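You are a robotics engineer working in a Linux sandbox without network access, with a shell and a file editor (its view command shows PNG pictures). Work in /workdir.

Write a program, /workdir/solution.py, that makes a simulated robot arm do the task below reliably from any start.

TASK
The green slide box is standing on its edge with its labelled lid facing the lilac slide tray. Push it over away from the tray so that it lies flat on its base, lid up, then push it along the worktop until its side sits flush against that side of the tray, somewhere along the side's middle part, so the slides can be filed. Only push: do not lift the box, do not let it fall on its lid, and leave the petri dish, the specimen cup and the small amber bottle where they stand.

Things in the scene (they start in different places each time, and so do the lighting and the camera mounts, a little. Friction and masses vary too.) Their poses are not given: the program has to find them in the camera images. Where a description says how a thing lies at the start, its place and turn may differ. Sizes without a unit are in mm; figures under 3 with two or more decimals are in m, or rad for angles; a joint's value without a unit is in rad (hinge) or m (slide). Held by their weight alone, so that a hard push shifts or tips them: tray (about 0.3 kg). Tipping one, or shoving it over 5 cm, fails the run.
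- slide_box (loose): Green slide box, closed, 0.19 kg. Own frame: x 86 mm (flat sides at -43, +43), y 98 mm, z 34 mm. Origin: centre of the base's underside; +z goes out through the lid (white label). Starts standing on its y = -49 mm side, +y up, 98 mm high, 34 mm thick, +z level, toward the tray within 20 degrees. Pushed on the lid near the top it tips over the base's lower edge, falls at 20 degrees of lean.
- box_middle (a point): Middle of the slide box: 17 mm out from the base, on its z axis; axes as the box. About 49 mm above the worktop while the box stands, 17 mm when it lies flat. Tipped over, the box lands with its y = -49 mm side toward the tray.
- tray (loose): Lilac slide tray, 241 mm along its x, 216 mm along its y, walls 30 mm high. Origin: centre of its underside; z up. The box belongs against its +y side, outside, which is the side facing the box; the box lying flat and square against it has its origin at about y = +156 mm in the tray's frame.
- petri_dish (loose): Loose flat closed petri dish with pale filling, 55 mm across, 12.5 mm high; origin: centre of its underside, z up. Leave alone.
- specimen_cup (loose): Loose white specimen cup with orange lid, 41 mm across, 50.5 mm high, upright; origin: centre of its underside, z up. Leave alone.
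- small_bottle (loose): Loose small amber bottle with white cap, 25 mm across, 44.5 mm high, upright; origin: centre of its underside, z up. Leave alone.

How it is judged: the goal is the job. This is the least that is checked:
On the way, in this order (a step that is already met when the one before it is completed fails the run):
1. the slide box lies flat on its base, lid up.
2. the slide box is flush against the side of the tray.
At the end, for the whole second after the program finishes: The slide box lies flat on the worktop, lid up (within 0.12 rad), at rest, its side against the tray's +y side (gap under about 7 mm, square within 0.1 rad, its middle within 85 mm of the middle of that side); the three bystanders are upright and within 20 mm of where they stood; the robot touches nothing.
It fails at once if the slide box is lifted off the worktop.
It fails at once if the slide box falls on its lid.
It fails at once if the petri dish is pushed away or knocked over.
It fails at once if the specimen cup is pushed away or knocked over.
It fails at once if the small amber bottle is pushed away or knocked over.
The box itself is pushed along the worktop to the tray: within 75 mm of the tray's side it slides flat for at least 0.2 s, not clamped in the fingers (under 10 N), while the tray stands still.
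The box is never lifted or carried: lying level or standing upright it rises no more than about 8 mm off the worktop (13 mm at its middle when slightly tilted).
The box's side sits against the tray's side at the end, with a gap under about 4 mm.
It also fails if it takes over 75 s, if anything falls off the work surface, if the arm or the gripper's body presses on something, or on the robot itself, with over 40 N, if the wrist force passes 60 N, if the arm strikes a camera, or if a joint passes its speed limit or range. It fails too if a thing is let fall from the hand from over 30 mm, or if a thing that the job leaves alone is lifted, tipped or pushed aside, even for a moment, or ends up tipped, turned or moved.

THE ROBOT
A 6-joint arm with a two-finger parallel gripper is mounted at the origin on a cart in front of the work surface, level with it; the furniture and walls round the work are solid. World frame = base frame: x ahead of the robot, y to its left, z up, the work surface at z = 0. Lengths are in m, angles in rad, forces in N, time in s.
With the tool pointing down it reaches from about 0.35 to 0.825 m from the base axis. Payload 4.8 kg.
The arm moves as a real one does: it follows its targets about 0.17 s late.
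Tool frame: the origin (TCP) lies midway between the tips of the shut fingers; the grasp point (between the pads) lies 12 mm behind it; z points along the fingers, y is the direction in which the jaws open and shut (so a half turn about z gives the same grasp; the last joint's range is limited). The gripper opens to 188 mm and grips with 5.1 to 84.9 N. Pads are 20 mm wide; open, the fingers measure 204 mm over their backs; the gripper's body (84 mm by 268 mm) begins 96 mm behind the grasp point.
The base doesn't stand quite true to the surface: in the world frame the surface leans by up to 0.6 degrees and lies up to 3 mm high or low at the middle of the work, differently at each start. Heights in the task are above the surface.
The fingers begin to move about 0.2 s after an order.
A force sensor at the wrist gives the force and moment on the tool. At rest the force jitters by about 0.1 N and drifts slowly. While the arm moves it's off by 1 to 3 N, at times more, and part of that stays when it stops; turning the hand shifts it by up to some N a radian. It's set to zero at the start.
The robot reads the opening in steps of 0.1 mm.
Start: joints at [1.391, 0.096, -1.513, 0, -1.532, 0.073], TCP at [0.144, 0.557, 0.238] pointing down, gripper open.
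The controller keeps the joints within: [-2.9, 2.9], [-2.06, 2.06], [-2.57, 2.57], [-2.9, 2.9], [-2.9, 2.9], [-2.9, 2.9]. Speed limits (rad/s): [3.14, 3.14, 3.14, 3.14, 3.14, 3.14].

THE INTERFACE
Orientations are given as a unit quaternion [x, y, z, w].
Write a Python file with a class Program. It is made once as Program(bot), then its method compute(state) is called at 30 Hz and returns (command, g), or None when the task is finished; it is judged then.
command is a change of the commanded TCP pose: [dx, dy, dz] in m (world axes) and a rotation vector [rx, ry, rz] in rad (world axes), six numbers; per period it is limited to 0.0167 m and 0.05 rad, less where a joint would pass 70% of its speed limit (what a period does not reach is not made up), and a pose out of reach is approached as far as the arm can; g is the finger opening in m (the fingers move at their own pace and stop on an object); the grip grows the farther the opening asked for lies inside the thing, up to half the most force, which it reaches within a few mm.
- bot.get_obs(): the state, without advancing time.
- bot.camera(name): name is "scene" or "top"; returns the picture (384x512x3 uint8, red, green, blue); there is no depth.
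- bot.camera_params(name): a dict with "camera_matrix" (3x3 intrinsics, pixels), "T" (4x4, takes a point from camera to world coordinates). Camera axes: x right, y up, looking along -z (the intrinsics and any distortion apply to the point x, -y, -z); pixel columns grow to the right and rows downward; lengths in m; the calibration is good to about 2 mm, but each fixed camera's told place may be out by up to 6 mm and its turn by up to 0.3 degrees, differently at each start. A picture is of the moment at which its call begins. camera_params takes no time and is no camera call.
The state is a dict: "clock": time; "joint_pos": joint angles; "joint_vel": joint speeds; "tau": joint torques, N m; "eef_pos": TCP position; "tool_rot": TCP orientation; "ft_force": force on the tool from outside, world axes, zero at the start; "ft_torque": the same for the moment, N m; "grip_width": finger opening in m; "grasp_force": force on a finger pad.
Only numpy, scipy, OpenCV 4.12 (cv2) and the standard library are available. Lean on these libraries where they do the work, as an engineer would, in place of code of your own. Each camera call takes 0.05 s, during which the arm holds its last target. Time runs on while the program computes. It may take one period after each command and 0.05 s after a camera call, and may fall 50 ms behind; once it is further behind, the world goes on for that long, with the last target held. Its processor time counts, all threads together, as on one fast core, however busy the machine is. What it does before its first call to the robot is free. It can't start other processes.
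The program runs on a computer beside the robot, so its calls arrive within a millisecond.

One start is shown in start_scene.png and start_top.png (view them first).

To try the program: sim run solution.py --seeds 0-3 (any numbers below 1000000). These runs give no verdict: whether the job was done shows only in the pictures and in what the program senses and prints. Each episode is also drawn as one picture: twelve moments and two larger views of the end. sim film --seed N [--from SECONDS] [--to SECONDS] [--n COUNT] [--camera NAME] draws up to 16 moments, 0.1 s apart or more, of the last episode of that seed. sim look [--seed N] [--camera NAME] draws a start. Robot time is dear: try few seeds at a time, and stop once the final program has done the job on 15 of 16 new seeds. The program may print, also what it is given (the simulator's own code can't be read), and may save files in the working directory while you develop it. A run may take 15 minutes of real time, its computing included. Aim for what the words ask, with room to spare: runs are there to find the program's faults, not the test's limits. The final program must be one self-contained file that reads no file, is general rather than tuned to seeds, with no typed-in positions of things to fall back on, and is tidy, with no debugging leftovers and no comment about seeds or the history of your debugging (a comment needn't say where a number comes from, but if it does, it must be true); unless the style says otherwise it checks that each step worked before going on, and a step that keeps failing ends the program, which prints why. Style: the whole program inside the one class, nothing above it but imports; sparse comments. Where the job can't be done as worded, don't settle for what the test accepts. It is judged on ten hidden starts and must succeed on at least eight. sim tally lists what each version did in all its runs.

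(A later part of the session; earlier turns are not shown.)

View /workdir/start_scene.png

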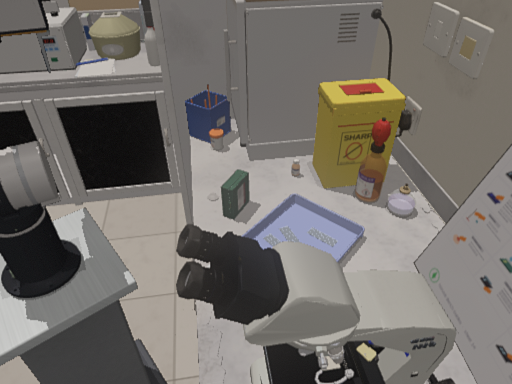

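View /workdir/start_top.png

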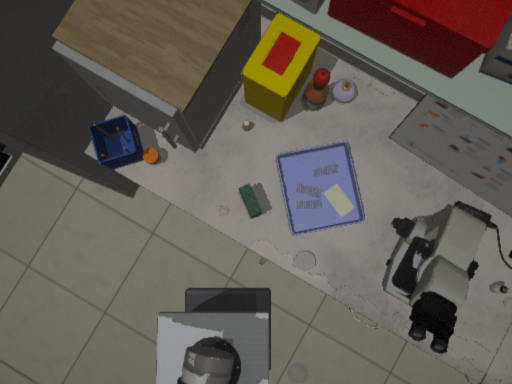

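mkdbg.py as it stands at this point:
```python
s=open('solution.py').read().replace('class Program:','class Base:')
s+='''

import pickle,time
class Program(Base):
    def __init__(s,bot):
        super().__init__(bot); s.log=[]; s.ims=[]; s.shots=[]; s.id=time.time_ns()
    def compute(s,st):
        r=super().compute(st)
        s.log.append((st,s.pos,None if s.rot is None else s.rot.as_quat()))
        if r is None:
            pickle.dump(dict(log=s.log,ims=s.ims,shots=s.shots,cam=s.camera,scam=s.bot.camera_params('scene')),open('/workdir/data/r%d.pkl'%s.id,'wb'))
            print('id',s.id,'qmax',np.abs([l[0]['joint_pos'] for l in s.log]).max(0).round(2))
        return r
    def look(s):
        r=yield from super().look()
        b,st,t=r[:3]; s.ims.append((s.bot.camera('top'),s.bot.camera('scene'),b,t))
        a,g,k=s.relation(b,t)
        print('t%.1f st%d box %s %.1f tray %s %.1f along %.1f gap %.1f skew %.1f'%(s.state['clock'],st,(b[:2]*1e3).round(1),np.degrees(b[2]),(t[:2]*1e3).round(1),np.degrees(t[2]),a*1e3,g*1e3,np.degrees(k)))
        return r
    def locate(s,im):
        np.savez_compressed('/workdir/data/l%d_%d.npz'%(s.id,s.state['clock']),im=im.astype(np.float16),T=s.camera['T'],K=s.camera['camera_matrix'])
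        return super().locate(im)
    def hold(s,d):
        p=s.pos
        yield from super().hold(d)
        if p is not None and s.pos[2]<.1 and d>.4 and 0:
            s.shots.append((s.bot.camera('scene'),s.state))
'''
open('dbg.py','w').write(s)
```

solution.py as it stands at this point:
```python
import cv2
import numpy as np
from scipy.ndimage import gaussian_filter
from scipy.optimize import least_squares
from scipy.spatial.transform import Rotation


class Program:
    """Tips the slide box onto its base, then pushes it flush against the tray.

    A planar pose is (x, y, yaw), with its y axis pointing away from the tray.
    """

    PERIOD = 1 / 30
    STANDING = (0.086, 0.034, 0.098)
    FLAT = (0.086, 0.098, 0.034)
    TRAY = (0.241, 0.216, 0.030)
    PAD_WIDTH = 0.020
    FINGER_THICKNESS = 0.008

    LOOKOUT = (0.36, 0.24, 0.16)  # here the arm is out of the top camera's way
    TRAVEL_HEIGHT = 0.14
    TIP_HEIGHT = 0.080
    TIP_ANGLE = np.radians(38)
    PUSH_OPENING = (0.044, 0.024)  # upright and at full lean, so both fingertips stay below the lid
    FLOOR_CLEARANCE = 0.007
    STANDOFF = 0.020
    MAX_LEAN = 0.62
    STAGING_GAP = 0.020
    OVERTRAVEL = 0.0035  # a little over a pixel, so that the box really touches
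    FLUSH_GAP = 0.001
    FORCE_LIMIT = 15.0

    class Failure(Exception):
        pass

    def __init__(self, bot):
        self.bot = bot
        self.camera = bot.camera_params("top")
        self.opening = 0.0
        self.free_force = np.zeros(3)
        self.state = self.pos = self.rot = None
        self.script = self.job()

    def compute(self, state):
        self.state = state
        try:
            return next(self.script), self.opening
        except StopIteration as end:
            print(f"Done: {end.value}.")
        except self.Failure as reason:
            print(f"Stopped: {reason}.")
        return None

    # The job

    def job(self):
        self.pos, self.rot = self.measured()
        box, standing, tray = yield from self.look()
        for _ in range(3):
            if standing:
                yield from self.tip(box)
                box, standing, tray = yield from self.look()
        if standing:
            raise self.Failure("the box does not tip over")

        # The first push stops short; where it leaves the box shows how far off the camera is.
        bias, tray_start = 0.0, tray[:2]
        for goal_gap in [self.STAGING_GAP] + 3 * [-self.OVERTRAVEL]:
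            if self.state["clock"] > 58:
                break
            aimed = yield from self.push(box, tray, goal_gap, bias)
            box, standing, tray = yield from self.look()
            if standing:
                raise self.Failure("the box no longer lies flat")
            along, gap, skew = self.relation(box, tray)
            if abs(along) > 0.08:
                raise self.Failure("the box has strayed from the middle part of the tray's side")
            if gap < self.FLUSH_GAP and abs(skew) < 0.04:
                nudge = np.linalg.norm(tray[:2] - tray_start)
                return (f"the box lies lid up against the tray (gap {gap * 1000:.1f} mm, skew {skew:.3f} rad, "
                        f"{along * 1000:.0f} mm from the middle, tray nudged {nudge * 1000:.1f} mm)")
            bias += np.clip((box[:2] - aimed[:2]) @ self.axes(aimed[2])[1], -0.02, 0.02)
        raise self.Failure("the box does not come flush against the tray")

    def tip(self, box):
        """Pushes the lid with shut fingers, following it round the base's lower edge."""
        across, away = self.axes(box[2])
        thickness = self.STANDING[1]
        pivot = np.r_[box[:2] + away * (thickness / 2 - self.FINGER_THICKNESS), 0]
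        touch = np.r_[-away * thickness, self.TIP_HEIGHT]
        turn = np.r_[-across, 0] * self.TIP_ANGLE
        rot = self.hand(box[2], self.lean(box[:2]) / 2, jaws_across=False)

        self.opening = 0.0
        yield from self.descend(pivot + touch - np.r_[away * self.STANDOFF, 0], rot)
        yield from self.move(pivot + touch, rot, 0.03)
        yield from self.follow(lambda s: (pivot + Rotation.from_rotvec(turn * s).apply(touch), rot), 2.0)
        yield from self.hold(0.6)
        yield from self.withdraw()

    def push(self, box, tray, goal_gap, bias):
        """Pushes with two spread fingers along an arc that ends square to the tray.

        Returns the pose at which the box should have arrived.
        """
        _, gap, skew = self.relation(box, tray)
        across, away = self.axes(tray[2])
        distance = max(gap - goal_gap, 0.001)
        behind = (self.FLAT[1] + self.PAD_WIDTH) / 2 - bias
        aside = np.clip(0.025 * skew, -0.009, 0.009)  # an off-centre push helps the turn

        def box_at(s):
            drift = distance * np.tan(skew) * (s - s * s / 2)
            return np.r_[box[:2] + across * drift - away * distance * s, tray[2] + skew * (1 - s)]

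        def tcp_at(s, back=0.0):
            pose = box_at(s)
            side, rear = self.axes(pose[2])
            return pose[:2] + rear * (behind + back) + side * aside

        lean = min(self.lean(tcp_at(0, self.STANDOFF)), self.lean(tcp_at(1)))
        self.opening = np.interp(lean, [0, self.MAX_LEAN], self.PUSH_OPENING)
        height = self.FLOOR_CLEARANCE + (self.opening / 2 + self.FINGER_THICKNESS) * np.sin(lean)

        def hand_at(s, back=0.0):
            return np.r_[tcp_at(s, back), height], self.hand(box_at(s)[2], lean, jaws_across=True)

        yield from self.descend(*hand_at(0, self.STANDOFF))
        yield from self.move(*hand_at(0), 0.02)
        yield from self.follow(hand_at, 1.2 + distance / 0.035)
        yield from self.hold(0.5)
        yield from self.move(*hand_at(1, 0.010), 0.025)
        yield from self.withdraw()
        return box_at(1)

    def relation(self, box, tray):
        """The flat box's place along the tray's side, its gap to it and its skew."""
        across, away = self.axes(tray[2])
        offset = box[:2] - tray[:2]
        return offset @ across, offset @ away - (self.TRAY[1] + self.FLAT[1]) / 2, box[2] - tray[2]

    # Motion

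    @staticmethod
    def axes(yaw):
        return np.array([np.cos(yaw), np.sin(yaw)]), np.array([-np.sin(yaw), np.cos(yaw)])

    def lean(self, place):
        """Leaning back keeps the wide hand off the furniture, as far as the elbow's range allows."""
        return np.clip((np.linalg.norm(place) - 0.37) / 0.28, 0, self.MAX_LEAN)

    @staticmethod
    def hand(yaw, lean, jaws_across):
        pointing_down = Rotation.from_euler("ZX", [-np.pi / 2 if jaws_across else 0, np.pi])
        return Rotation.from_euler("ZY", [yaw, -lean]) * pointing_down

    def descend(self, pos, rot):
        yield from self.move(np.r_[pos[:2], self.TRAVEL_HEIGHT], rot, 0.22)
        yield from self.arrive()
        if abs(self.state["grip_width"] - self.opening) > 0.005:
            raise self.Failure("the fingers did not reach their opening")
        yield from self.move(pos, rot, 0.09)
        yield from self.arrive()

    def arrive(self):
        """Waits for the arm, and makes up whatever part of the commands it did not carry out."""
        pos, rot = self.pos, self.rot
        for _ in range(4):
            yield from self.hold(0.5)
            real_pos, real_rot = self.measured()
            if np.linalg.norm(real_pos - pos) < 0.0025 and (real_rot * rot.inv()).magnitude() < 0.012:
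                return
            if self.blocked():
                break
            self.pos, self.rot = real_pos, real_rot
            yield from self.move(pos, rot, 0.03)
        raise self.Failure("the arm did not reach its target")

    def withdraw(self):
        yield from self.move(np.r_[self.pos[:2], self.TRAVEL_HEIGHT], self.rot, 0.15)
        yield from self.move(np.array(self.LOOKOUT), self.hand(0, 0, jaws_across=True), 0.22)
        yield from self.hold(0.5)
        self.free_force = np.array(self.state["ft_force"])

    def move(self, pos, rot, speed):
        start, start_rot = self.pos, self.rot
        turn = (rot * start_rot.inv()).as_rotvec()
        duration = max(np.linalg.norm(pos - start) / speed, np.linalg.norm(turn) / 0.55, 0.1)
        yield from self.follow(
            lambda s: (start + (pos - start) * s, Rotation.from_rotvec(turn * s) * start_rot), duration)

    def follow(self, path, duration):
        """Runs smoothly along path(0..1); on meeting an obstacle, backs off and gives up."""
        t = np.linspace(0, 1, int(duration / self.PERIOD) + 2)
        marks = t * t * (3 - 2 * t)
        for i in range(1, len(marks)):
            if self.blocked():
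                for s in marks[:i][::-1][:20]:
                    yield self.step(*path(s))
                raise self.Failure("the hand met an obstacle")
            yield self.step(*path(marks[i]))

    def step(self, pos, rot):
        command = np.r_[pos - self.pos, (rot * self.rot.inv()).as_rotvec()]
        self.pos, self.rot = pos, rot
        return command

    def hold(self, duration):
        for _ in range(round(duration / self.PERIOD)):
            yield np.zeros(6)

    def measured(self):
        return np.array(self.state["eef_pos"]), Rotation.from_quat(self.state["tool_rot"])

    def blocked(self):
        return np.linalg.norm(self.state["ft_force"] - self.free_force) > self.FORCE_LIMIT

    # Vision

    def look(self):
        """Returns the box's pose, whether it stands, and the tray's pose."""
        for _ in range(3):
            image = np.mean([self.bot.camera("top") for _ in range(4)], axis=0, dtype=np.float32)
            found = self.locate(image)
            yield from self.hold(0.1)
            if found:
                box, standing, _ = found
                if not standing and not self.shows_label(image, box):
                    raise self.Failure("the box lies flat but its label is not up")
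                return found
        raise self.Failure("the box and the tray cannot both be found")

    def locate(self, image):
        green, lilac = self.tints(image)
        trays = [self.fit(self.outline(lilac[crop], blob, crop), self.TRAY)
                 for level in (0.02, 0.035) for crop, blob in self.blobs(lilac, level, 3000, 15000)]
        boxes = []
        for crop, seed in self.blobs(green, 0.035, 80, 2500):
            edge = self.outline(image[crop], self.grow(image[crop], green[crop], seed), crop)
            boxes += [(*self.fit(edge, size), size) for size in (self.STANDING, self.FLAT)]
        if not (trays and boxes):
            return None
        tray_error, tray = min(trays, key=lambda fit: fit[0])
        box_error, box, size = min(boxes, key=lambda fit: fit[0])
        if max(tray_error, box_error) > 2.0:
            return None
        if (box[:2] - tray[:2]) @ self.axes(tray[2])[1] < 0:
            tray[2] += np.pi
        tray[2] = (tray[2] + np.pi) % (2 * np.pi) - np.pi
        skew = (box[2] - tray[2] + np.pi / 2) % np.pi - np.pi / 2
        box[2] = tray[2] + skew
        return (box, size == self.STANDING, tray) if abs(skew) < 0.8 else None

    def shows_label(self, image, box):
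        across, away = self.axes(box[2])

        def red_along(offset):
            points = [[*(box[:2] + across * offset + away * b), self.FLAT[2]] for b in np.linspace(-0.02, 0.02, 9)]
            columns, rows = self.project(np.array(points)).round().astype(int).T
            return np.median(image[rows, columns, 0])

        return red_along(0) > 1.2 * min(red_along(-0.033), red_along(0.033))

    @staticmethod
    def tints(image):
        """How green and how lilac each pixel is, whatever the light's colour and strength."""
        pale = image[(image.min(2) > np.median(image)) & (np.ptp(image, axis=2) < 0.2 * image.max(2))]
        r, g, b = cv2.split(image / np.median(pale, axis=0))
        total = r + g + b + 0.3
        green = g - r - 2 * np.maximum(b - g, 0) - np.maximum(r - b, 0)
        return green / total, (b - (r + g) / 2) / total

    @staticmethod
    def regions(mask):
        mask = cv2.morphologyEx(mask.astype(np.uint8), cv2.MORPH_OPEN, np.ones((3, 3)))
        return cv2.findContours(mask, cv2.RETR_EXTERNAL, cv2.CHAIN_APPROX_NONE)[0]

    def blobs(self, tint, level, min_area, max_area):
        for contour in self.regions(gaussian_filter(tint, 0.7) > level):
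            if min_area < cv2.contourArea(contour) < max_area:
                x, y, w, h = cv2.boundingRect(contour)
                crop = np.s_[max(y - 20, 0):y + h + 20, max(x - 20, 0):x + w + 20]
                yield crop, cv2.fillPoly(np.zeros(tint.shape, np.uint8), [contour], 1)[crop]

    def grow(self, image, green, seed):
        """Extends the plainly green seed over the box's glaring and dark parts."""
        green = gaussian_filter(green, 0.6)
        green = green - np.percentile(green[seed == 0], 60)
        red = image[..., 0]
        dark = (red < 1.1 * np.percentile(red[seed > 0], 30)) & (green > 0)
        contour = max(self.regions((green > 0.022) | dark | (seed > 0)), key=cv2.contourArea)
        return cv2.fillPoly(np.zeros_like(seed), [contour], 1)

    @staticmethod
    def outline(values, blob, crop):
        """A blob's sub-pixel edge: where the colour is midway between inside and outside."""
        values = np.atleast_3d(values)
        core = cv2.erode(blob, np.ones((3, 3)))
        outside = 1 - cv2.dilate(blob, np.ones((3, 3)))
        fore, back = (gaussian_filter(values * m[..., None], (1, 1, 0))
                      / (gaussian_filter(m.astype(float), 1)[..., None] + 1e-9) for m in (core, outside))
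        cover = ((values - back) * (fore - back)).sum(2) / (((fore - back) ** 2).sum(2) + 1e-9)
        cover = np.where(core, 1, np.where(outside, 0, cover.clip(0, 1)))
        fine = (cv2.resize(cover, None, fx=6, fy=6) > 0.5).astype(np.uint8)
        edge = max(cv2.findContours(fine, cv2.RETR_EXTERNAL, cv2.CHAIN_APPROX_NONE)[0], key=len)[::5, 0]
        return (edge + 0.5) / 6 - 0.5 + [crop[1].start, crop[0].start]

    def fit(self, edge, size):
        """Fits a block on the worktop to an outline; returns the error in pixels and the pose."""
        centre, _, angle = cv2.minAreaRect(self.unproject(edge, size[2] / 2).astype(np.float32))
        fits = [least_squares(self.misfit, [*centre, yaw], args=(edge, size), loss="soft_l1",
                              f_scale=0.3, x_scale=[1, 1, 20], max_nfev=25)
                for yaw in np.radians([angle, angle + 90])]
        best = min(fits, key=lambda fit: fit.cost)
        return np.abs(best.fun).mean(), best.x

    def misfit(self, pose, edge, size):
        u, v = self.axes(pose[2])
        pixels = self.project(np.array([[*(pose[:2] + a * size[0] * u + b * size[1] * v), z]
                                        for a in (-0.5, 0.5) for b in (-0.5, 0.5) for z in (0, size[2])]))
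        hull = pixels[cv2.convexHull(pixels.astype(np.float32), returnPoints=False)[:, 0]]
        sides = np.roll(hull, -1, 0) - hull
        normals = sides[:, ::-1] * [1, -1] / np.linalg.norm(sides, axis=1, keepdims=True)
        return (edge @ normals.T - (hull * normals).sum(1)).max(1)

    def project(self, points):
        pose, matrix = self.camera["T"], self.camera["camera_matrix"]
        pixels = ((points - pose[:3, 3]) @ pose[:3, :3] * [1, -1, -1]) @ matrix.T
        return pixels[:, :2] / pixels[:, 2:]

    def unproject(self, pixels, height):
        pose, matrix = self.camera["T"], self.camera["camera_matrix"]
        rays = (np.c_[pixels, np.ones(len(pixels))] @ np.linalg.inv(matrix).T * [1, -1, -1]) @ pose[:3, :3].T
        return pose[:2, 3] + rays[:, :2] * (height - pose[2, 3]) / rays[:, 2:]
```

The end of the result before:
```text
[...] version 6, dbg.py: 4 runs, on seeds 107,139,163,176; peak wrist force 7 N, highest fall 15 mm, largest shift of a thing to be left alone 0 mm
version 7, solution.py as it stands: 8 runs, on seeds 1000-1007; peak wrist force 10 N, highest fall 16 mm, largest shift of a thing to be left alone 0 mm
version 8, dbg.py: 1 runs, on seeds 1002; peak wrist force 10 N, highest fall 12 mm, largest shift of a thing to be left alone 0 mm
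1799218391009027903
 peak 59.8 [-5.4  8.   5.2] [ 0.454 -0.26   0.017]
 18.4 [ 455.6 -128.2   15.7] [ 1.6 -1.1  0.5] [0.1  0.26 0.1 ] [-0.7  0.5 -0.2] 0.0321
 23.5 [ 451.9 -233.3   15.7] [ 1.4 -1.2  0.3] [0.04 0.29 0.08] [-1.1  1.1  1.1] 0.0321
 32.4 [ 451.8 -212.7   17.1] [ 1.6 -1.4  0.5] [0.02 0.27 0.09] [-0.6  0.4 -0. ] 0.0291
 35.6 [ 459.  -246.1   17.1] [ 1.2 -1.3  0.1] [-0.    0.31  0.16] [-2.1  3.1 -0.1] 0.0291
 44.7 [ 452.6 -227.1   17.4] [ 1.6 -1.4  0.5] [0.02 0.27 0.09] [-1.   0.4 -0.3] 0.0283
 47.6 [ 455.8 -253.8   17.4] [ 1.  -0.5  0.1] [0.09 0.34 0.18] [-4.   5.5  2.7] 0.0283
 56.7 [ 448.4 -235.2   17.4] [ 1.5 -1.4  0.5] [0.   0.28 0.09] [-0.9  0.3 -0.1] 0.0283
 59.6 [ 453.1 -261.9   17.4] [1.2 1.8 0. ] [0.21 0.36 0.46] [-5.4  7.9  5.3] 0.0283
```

```bash
cd /workdir; cat > fp.py <<'E'
import pickle,numpy as np,glob,cv2,sys
W=[]
for f in sorted(glob.glob('data/r*'))[int(sys.argv[1]):]:
  d=pickle.load(open(f,'rb'))
  if len(d['ims'])<4: continue
  L=d['log'][1:];tr=d['ims'][0][3];n=np.array([-np.sin(tr[2]),np.cos(tr[2]),0])
  P=np.array([l[0]['eef_pos'] for l in L]);F=np.array([l[0]['ft_force'] for l in L])@n
  low=P[:,2]<.024;st=np.flatnonzero(np.diff(low.astype(int))==1);en=np.flatnonzero(np.diff(low.astype(int))==-1)
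  k=np.arange(st[1],en[1]);s=P[k]@n;im=np.full((250,500,3),255,np.uint8)
  for y in range(-2,5):cv2.line(im,(0,170-40*y),(500,170-40*y),(200,200,200))
  x=np.linspace(0,499,len(k));pl=lambda y,c:cv2.polylines(im,[np.c_[x,y].astype(np.int32)],0,c)
  pl(170-40*F[k],(255,150,150));pl(170-40*np.convolve(F,np.ones(6)/6)[k],(0,0,200));pl(245-(s-s.min())*5000,(0,140,0))
  cv2.putText(im,'%s nudge %.1f'%(f[-9:-4],1e3*np.linalg.norm(d['ims'][3][3][:2]-tr[:2])),(5,15),0,.5,0);W.append(im)
while len(W)%3:W.append(W[0]*0)
cv2.imwrite('z.png',np.vstack([np.hstack(W[i:i+3]) for i in range(0,len(W),3)]))
E
python3 fp.py 0
```

View /workdir/z.png

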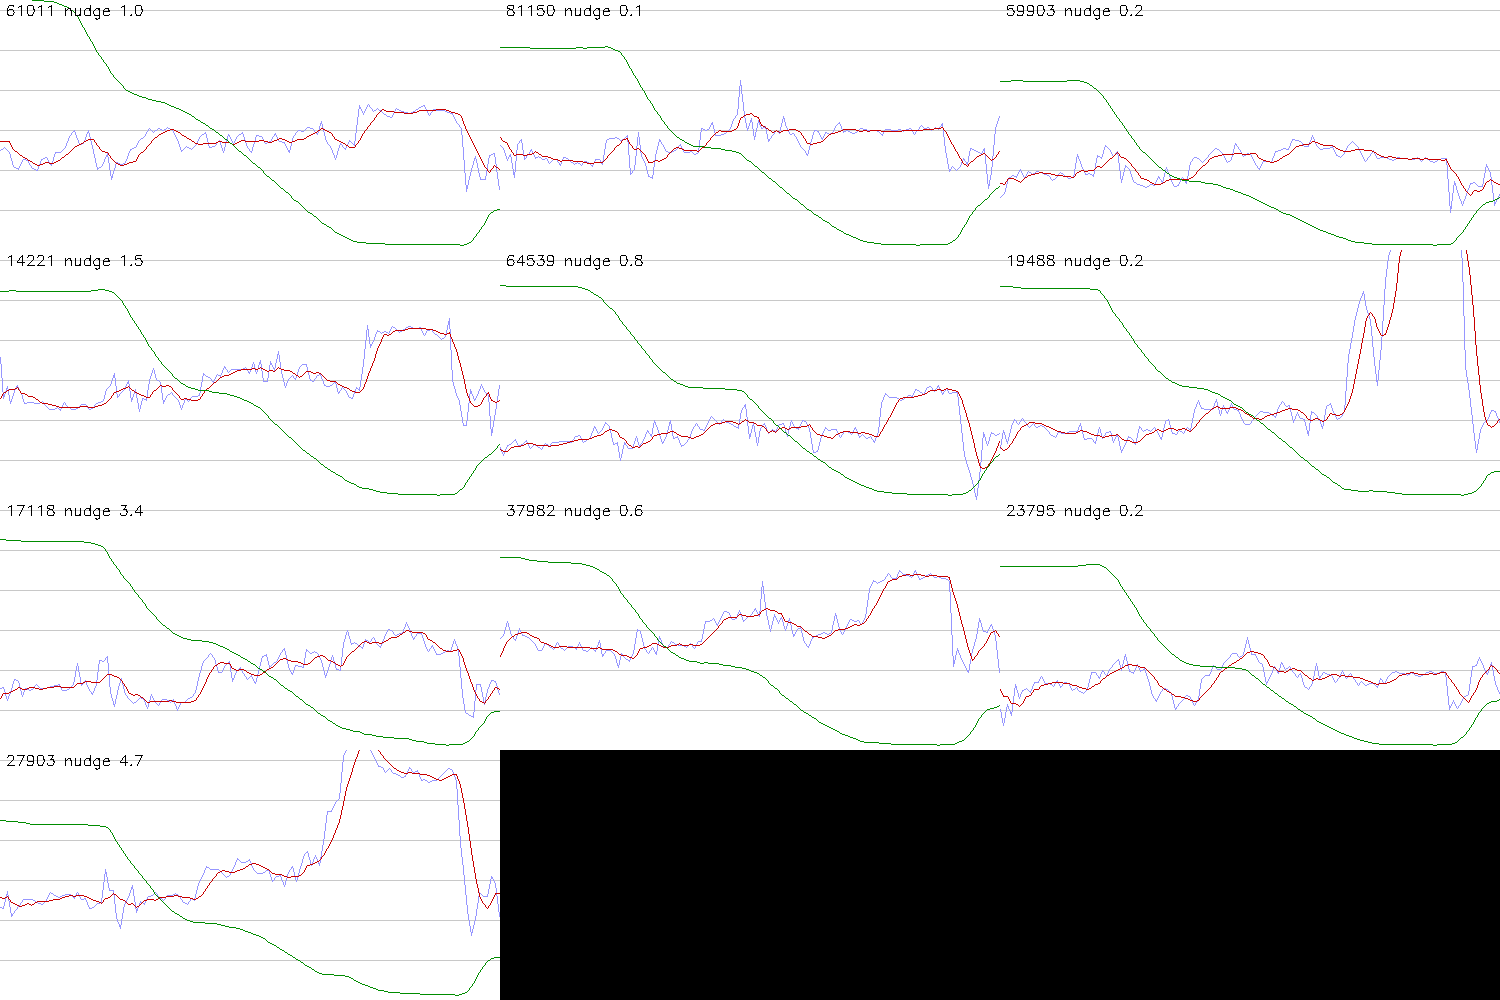

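```bash
cd /workdir; python3 - <<'E'
s=open('solution.py').read()
def rep(a,b):
    global s
    assert s.count(a)==1,a
    s=s.replace(a,b)
rep("""    OVERTRAVEL = 0.0035  # a little over a pixel, so that the box really touches
    FLUSH_GAP = 0.001
""","""    CREEP_GAP = 0.007
    CREEP_SPEED = 0.003
    OVERTRAVEL = 0.005
    FLUSH_GAP = 0.002
    CONTACT_STEP = 0.55
    CONTACT_FORCE = 3.0
""")
rep("""        # The first push stops short; where it leaves the box shows how far off the camera is.
        bias, tray_start = 0.0, tray[:2]
        for goal_gap in [self.STAGING_GAP] + 3 * [-self.OVERTRAVEL]:
            if self.state["clock"] > 58:
                break
            aimed = yield from self.push(box, tray, goal_gap, bias)
""","""        # The first push stops short; where it leaves the box shows how hand and camera disagree.
        bias, twist, tray_start = 0.0, 0.0, tray[:2]
        for closing in (False, True, True):
            if self.state["clock"] > 56:
                break
            aimed = yield from self.push(box, tray, bias, twist, closing)
""")
rep("if gap < self.FLUSH_GAP and","if closing and gap < self.FLUSH_GAP and")
rep("""-0.02, 0.02)
        raise""","""-0.02, 0.02)
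            twist += np.clip(box[2] - aimed[2], -0.03, 0.03)
        raise""")
rep("def push(self, box, tray, goal_gap, bias):","def push(self, box, tray, bias, twist, closing):")
rep("max(gap - goal_gap, 0.001)","max(gap - (self.CREEP_GAP if closing else self.STAGING_GAP), 0.0)")
rep("self.hand(box_at(s)[2], lean,","self.hand(box_at(s)[2] - twist, lean,")
rep("""        yield from self.move(*hand_at(0), 0.02)
        yield from self.follow(hand_at, 1.2 + distance / 0.035)
        yield from self.hold(0.5)
        yield from self.move(*hand_at(1, 0.010), 0.025)
        yield from self.withdraw()
        return box_at(1)
""","""        unloaded = np.array(self.state["ft_force"])
        yield from self.move(*hand_at(0), 0.02)
        yield from self.follow(hand_at, 1.2 + distance / 0.035)
        crept = 0.0
        if closing:
            crept = yield from self.creep(np.r_[-away, 0], gap - distance + self.OVERTRAVEL, unloaded)
        yield from self.hold(0.5)
        yield from self.move(*hand_at(1, 0.010 - crept), 0.025)
        yield from self.withdraw()
        return box_at(1) - np.r_[away * crept, 0]

    def creep(self, direction, limit, unloaded):
        \"\"\"Advances slowly until the tray's resistance adds to the box's; returns the distance gone.\"\"\"
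        stride = self.CREEP_SPEED * self.PERIOD
        loads = []
        while len(loads) * stride < limit:
            loads.append((unloaded - self.state["ft_force"]) @ direction)
            yield self.step(self.pos + direction * stride, self.rot)
            load = np.mean(loads[-4:])
            if load > self.CONTACT_FORCE:
                break
            if len(loads) > 24 and load > np.median(loads[-24:-6]) + self.CONTACT_STEP:
                break
        return len(loads) * stride
""")
open('solution.py','w').write(s)
E
python3 mkdbg.py; sim run dbg.py --seeds 1002,1001,139,176 | grep -v drawn; python3 fp.py -4
```

View /workdir/z.png

```text
seed 1002: ran (43.62 s, 0.72 s of it while the program computed)
  peaks (forces smoothed over 0.04 s; joint_speed as a share of its limit): {'wrist_N': 2.35, 'joint_speed': 0.48}
  printed:
    t0.5 st1 box [ 463.2 -275.3] 0.4 tray [ 547.9 -452.1] 14.8 along -36.7 gap 35.5 skew -14.4
    t14.2 st0 box [ 462.4 -207.1] 0.3 tray [ 547.9 -452. ] 14.8 along -19.9 gap 101.6 skew -14.5
    t27.9 st0 box [ 473.4 -298.3] 13.9 tray [ 547.9 -452. ] 14.9 along -32.6 gap 10.7 skew -1.0
    t42.2 st0 box [ 476.2 -307.8] 14.6 tray [ 547.9 -452.4] 15.0 along -32.0 gap 1.2 skew -0.3
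    Done: the box lies lid up against the tray (gap 1.2 mm, skew -0.006 rad, -32 mm from the middle, tray nudged 0.3 mm).
    id 1799218522559245522 qmax [1.39 0.79 2.37 0.5  1.53 2.25]
seed 1001: ran (44.91 s, 0.68 s of it while the program computed)
  peaks (forces smoothed over 0.04 s; joint_speed as a share of its limit): {'wrist_N': 3.67, 'joint_speed': 0.49}
  printed:
    t0.5 st1 box [ 465.3 -286.4] 1.4 tray [ 561.9 -451.8] 18.9 along -37.9 gap 30.8 skew -17.4
    t15.0 st0 box [ 463.7 -219.2] 0.4 tray [ 561.8 -451.7] 18.9 along -17.8 gap 94.7 skew -18.5
    t28.6 st0 box [ 474.3 -300.7] 17.7 tray [ 561.9 -451.9] 18.9 along -34.1 gap 14.3 skew -1.1
    t43.5 st0 box [ 479.1 -315.3] 18.6 tray [ 562. -452.] 18.9 along -34.3 gap -0.9 skew -0.3
    Done: the box lies lid up against the tray (gap -0.9 mm, skew -0.005 rad, -34 mm from the middle, tray nudged 0.3 mm).
    id 1799218522559602792 qmax [1.39 0.8  2.38 0.52 1.53 2.26]
seed 139: ran (42.68 s, 0.74 s of it while the program computed)
  peaks (forces smoothed over 0.04 s; joint_speed as a share of its limit): {'wrist_N': 2.48, 'joint_speed': 0.41}
  printed:
    t0.5 st1 box [ 500.5 -138.3] -9.0 tray [ 496.6 -325.3] 1.6 along 9.2 gap 29.8 skew -10.6
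    t14.0 st0 box [511.7 -73. ] -9.5 tray [ 496.6 -325.2] 1.6 along 22.1 gap 94.7 skew -11.1
    t26.4 st0 box [ 505.5 -154.7] 1.3 tray [ 496.6 -325.3] 1.6 along 13.7 gap 13.2 skew -0.3
    t41.2 st0 box [ 505.9 -172.5] 1.7 tray [ 496.5 -326.6] 1.4 along 13.3 gap -3.2 skew 0.3
    Done: the box lies lid up against the tray (gap -3.2 mm, skew 0.004 rad, 13 mm from the middle, tray nudged 1.4 mm).
    id 1799218522559525592 qmax [1.39 0.63 2.45 0.33 1.53 2.26]
seed 176: ran (45.28 s, 0.72 s of it while the program computed)
  peaks (forces smoothed over 0.04 s; joint_speed as a share of its limit): {'wrist_N': 3.32, 'joint_speed': 0.53}
  printed:
    t0.5 st1 box [ 509.6 -203.8] 36.3 tray [ 578.8 -404.9] 17.2 along -6.5 gap 55.5 skew 19.1
    t15.8 st0 box [ 469.2 -149.3] 36.1 tray [ 578.8 -404.9] 17.3 along -28.9 gap 119.6 skew 18.8
    t29.6 st0 box [ 515.  -240.8] 16.5 tray [ 578.8 -404.8] 17.2 along -12.4 gap 18.5 skew -0.7
    t43.9 st0 box [ 521.1 -259.1] 17.1 tray [ 579.1 -405.4] 17.2 along -12.0 gap -0.1 skew -0.1
    Done: the box lies lid up against the tray (gap -0.1 mm, skew -0.001 rad, -12 mm from the middle, tray nudged 0.7 mm).
    id 1799218522559238012 qmax [1.39 0.6  2.28 0.59 1.53 2.26]
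4 run
```

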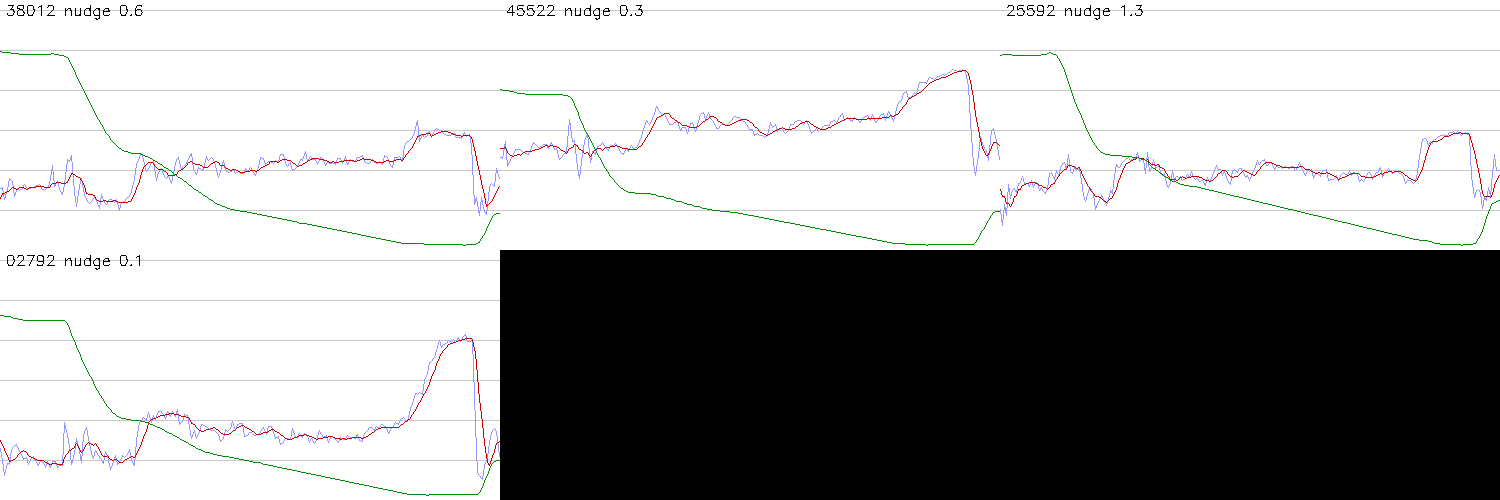

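```bash
cd /workdir; sed -i 's/OVERTRAVEL = 0.005/OVERTRAVEL = 0.007/; s/STAGING_GAP = 0.020/STAGING_GAP = 0.023/' solution.py; sim run solution.py --seeds 2000-2007 | grep -v printed
```

```text
seed 2000: ran (42.25 s, 0.22 s of it while the program computed)
  peaks (forces smoothed over 0.04 s; joint_speed as a share of its limit): {'wrist_N': 3.24, 'joint_speed': 0.44}
    Done: the box lies lid up against the tray (gap -0.1 mm, skew -0.006 rad, -7 mm from the middle, tray nudged 0.6 mm).
seed 2001: ran (43.66 s, 0.23 s of it while the program computed)
  peaks (forces smoothed over 0.04 s; joint_speed as a share of its limit): {'wrist_N': 3.31, 'joint_speed': 0.49}
    Done: the box lies lid up against the tray (gap -0.2 mm, skew -0.001 rad, -23 mm from the middle, tray nudged 1.9 mm).
seed 2002: ran (40.98 s, 0.22 s of it while the program computed)
  peaks (forces smoothed over 0.04 s; joint_speed as a share of its limit): {'wrist_N': 2.77, 'joint_speed': 0.39}
    Done: the box lies lid up against the tray (gap -1.5 mm, skew -0.006 rad, 1 mm from the middle, tray nudged 1.0 mm).
seed 2003: ran (43.04 s, 0.64 s of it while the program computed)
  peaks (forces smoothed over 0.04 s; joint_speed as a share of its limit): {'wrist_N': 3.6, 'joint_speed': 0.44}
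    Done: the box lies lid up against the tray (gap -0.3 mm, skew -0.009 rad, 15 mm from the middle, tray nudged 1.1 mm).
seed 2004: ran (42.58 s, 0.21 s of it while the program computed)
  peaks (forces smoothed over 0.04 s; joint_speed as a share of its limit): {'wrist_N': 3.79, 'joint_speed': 0.41}
    Done: the box lies lid up against the tray (gap -1.4 mm, skew -0.011 rad, -14 mm from the middle, tray nudged 1.0 mm).
seed 2005: ran (43.91 s, 0.21 s of it while the program computed)
  peaks (forces smoothed over 0.04 s; joint_speed as a share of its limit): {'wrist_N': 3.86, 'joint_speed': 0.43}
    Done: the box lies lid up against the tray (gap -1.8 mm, skew -0.011 rad, -46 mm from the middle, tray nudged 1.2 mm).
seed 2006: ran (42.54 s, 0.21 s of it while the program computed)
  peaks (forces smoothed over 0.04 s; joint_speed as a share of its limit): {'wrist_N': 4.04, 'joint_speed': 0.39}
    Done: the box lies lid up against the tray (gap -2.5 mm, skew -0.009 rad, -28 mm from the middle, tray nudged 1.0 mm).
seed 2007: ran (41.43 s, 0.23 s of it while the program computed)
  peaks (forces smoothed over 0.04 s; joint_speed as a share of its limit): {'wrist_N': 3.18, 'joint_speed': 0.4}
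    Done: the box lies lid up against the tray (gap -2.8 mm, skew -0.001 rad, -28 mm from the middle, tray nudged 0.9 mm).
seed 2000 drawn, picture: /workdir/pics/film_47_2000.png
seed 2001 drawn, picture: /workdir/pics/film_47_2001.png
seed 2002 drawn, picture: /workdir/pics/film_47_2002.png
seed 2003 drawn, picture: /workdir/pics/film_47_2003.png
seed 2004 drawn, picture: /workdir/pics/film_47_2004.png
seed 2005 drawn, picture: /workdir/pics/film_47_2005.png
seed 2006 drawn, picture: /workdir/pics/film_47_2006.png
seed 2007 drawn, picture: /workdir/pics/film_47_2007.png
8 run
```

```bash
cd /workdir; sim run solution.py --seeds 2008-2015 | grep -v 'printed\|drawn'; sim tally | tail -3; python3 -c "
import cv2,glob,numpy as np
o=[cv2.resize(cv2.imread(glob.glob(f'pics/film_*_{s}.png')[0])[770:1010,160:480],None,fx=1.25,fy=1.25,interpolation=cv2.INTER_CUBIC) for s in range(2000,2016)]
cv2.imwrite('z.png',np.vstack([np.hstack(o[i:i+4]) for i in range(0,16,4)]))"; sim film --seed 2005 --from 6.5 --to 10 --n 12 --camera scene
```

View /workdir/z.png

```text
seed 2008: ran (44.86 s, 0.59 s of it while the program computed)
  peaks (forces smoothed over 0.04 s; joint_speed as a share of its limit): {'wrist_N': 2.28, 'joint_speed': 0.43}
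    Done: the box lies lid up against the tray (gap -1.6 mm, skew 0.001 rad, -30 mm from the middle, tray nudged 0.9 mm).
seed 2009: ran (41.98 s, 0.12 s of it while the program computed)
  peaks (forces smoothed over 0.04 s; joint_speed as a share of its limit): {'wrist_N': 2.67, 'joint_speed': 0.41}
    Done: the box lies lid up against the tray (gap -2.3 mm, skew -0.004 rad, -24 mm from the middle, tray nudged 0.9 mm).
seed 2010: ran (44.69 s, 0.23 s of it while the program computed)
  peaks (forces smoothed over 0.04 s; joint_speed as a share of its limit): {'wrist_N': 3.17, 'joint_speed': 0.44}
    Done: the box lies lid up against the tray (gap -2.7 mm, skew 0.002 rad, 2 mm from the middle, tray nudged 1.1 mm).
seed 2011: ran (46.08 s, 0.05 s of it while the program computed)
  peaks (forces smoothed over 0.04 s; joint_speed as a share of its limit): {'wrist_N': 3.43, 'joint_speed': 0.49}
    Done: the box lies lid up against the tray (gap -1.4 mm, skew -0.003 rad, -1 mm from the middle, tray nudged 0.9 mm).
seed 2012: ran (41.63 s, 0.1 s of it while the program computed)
  peaks (forces smoothed over 0.04 s; joint_speed as a share of its limit): {'wrist_N': 3.09, 'joint_speed': 0.41}
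    Done: the box lies lid up against the tray (gap -1.0 mm, skew -0.000 rad, -28 mm from the middle, tray nudged 0.1 mm).
seed 2013: ran (44.61 s, 0.21 s of it while the program computed)
  peaks (forces smoothed over 0.04 s; joint_speed as a share of its limit): {'wrist_N': 3.28, 'joint_speed': 0.51}
    Done: the box lies lid up against the tray (gap -0.3 mm, skew -0.002 rad, 3 mm from the middle, tray nudged 1.1 mm).
seed 2014: ran (42.97 s, 0.2 s of it while the program computed)
  peaks (forces smoothed over 0.04 s; joint_speed as a share of its limit): {'wrist_N': 2.66, 'joint_speed': 0.44}
    Done: the box lies lid up against the tray (gap -2.0 mm, skew -0.003 rad, 3 mm from the middle, tray nudged 1.3 mm).
seed 2015: ran (43.64 s, 0.21 s of it while the program computed)
  peaks (forces smoothed over 0.04 s; joint_speed as a share of its limit): {'wrist_N': 3.66, 'joint_speed': 0.46}
    Done: the box lies lid up against the tray (gap -1.0 mm, skew -0.001 rad, -37 mm from the middle, tray nudged 0.6 mm).
8 run
version 8, dbg.py: 1 runs, on seeds 1002; peak wrist force 10 N, highest fall 12 mm, largest shift of a thing to be left alone 0 mm
version 9, dbg.py: 4 runs, on seeds 139,176,1001-1002; peak wrist force 4 N, highest fall 15 mm, largest shift of a thing to be left alone 0 mm
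version 10, solution.py as it stands: 16 runs, on seeds 2000-2015; peak wrist force 4 N, highest fall 16 mm, largest shift of a thing to be left alone 0 mm
picture: /workdir/pics/part_1_2005.png
```

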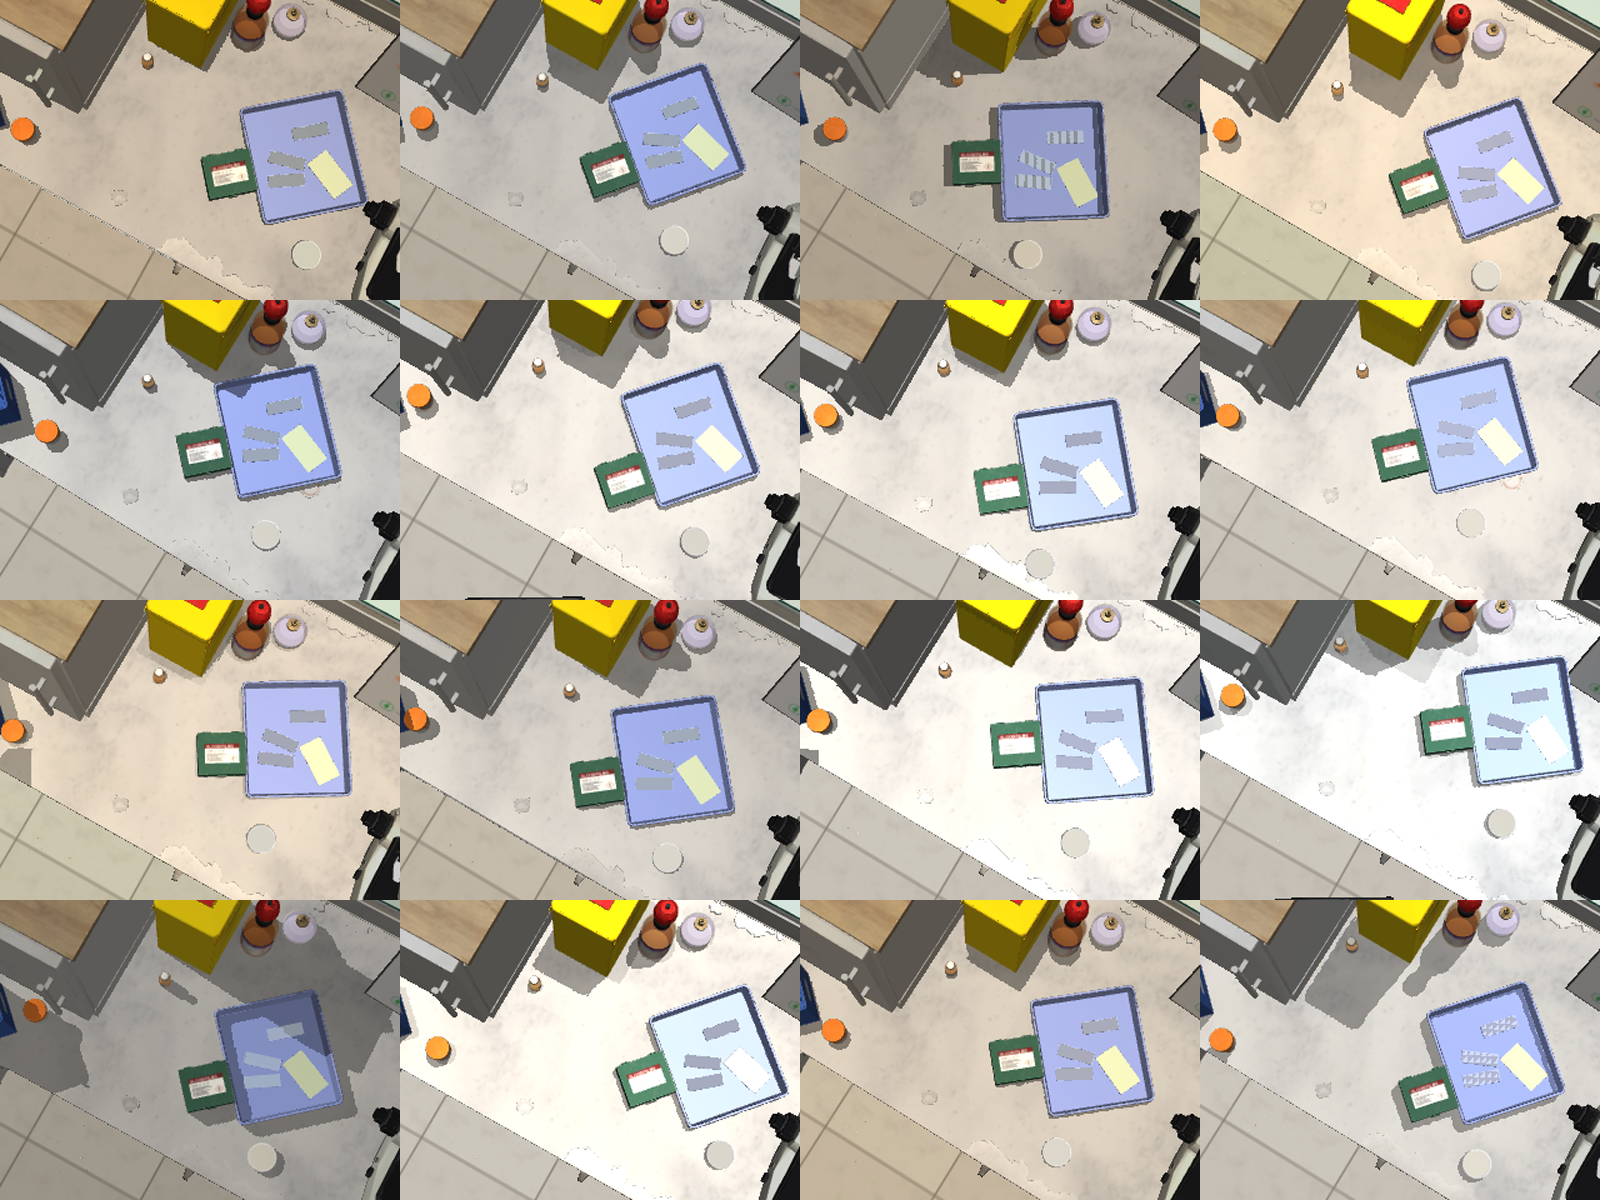

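View /workdir/pics/part_1_2005.png

```bash
cd /workdir; grep -n '#\|print\|open(' solution.py; awk 'length>120' solution.py; rm -rf dbg.py probe.py mkdbg.py vis.py survey.py ortho.py col.py clear.py fk.py off.py bad.py v1.py show.py ends.py endv.py fp.py surv.npy looks data __pycache__ o.png z.png c.png m_*.png; ls
```

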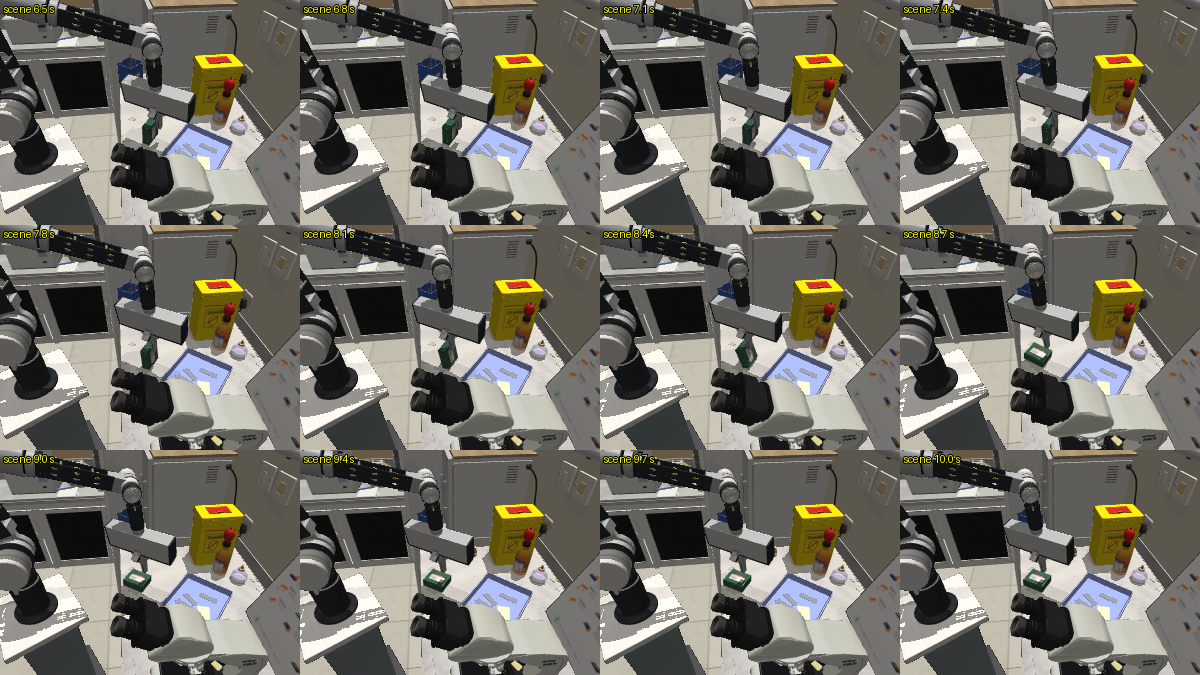

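```text
21:    LOOKOUT = (0.36, 0.24, 0.16)  # here the arm is out of the top camera's way
25:    PUSH_OPENING = (0.044, 0.024)  # upright and at full lean, so both fingertips stay below the lid
54:            print(f"Done: {end.value}.")
56:            print(f"Stopped: {reason}.")
59:    # The job
71:        # The first push stops short; where it leaves the box shows how hand and camera disagree.
116:        aside = np.clip(0.025 * skew, -0.009, 0.009)  # an off-centre push helps the turn
166:    # Motion
242:    # Vision
pics
solution.py
start_scene.png
start_top.png
```

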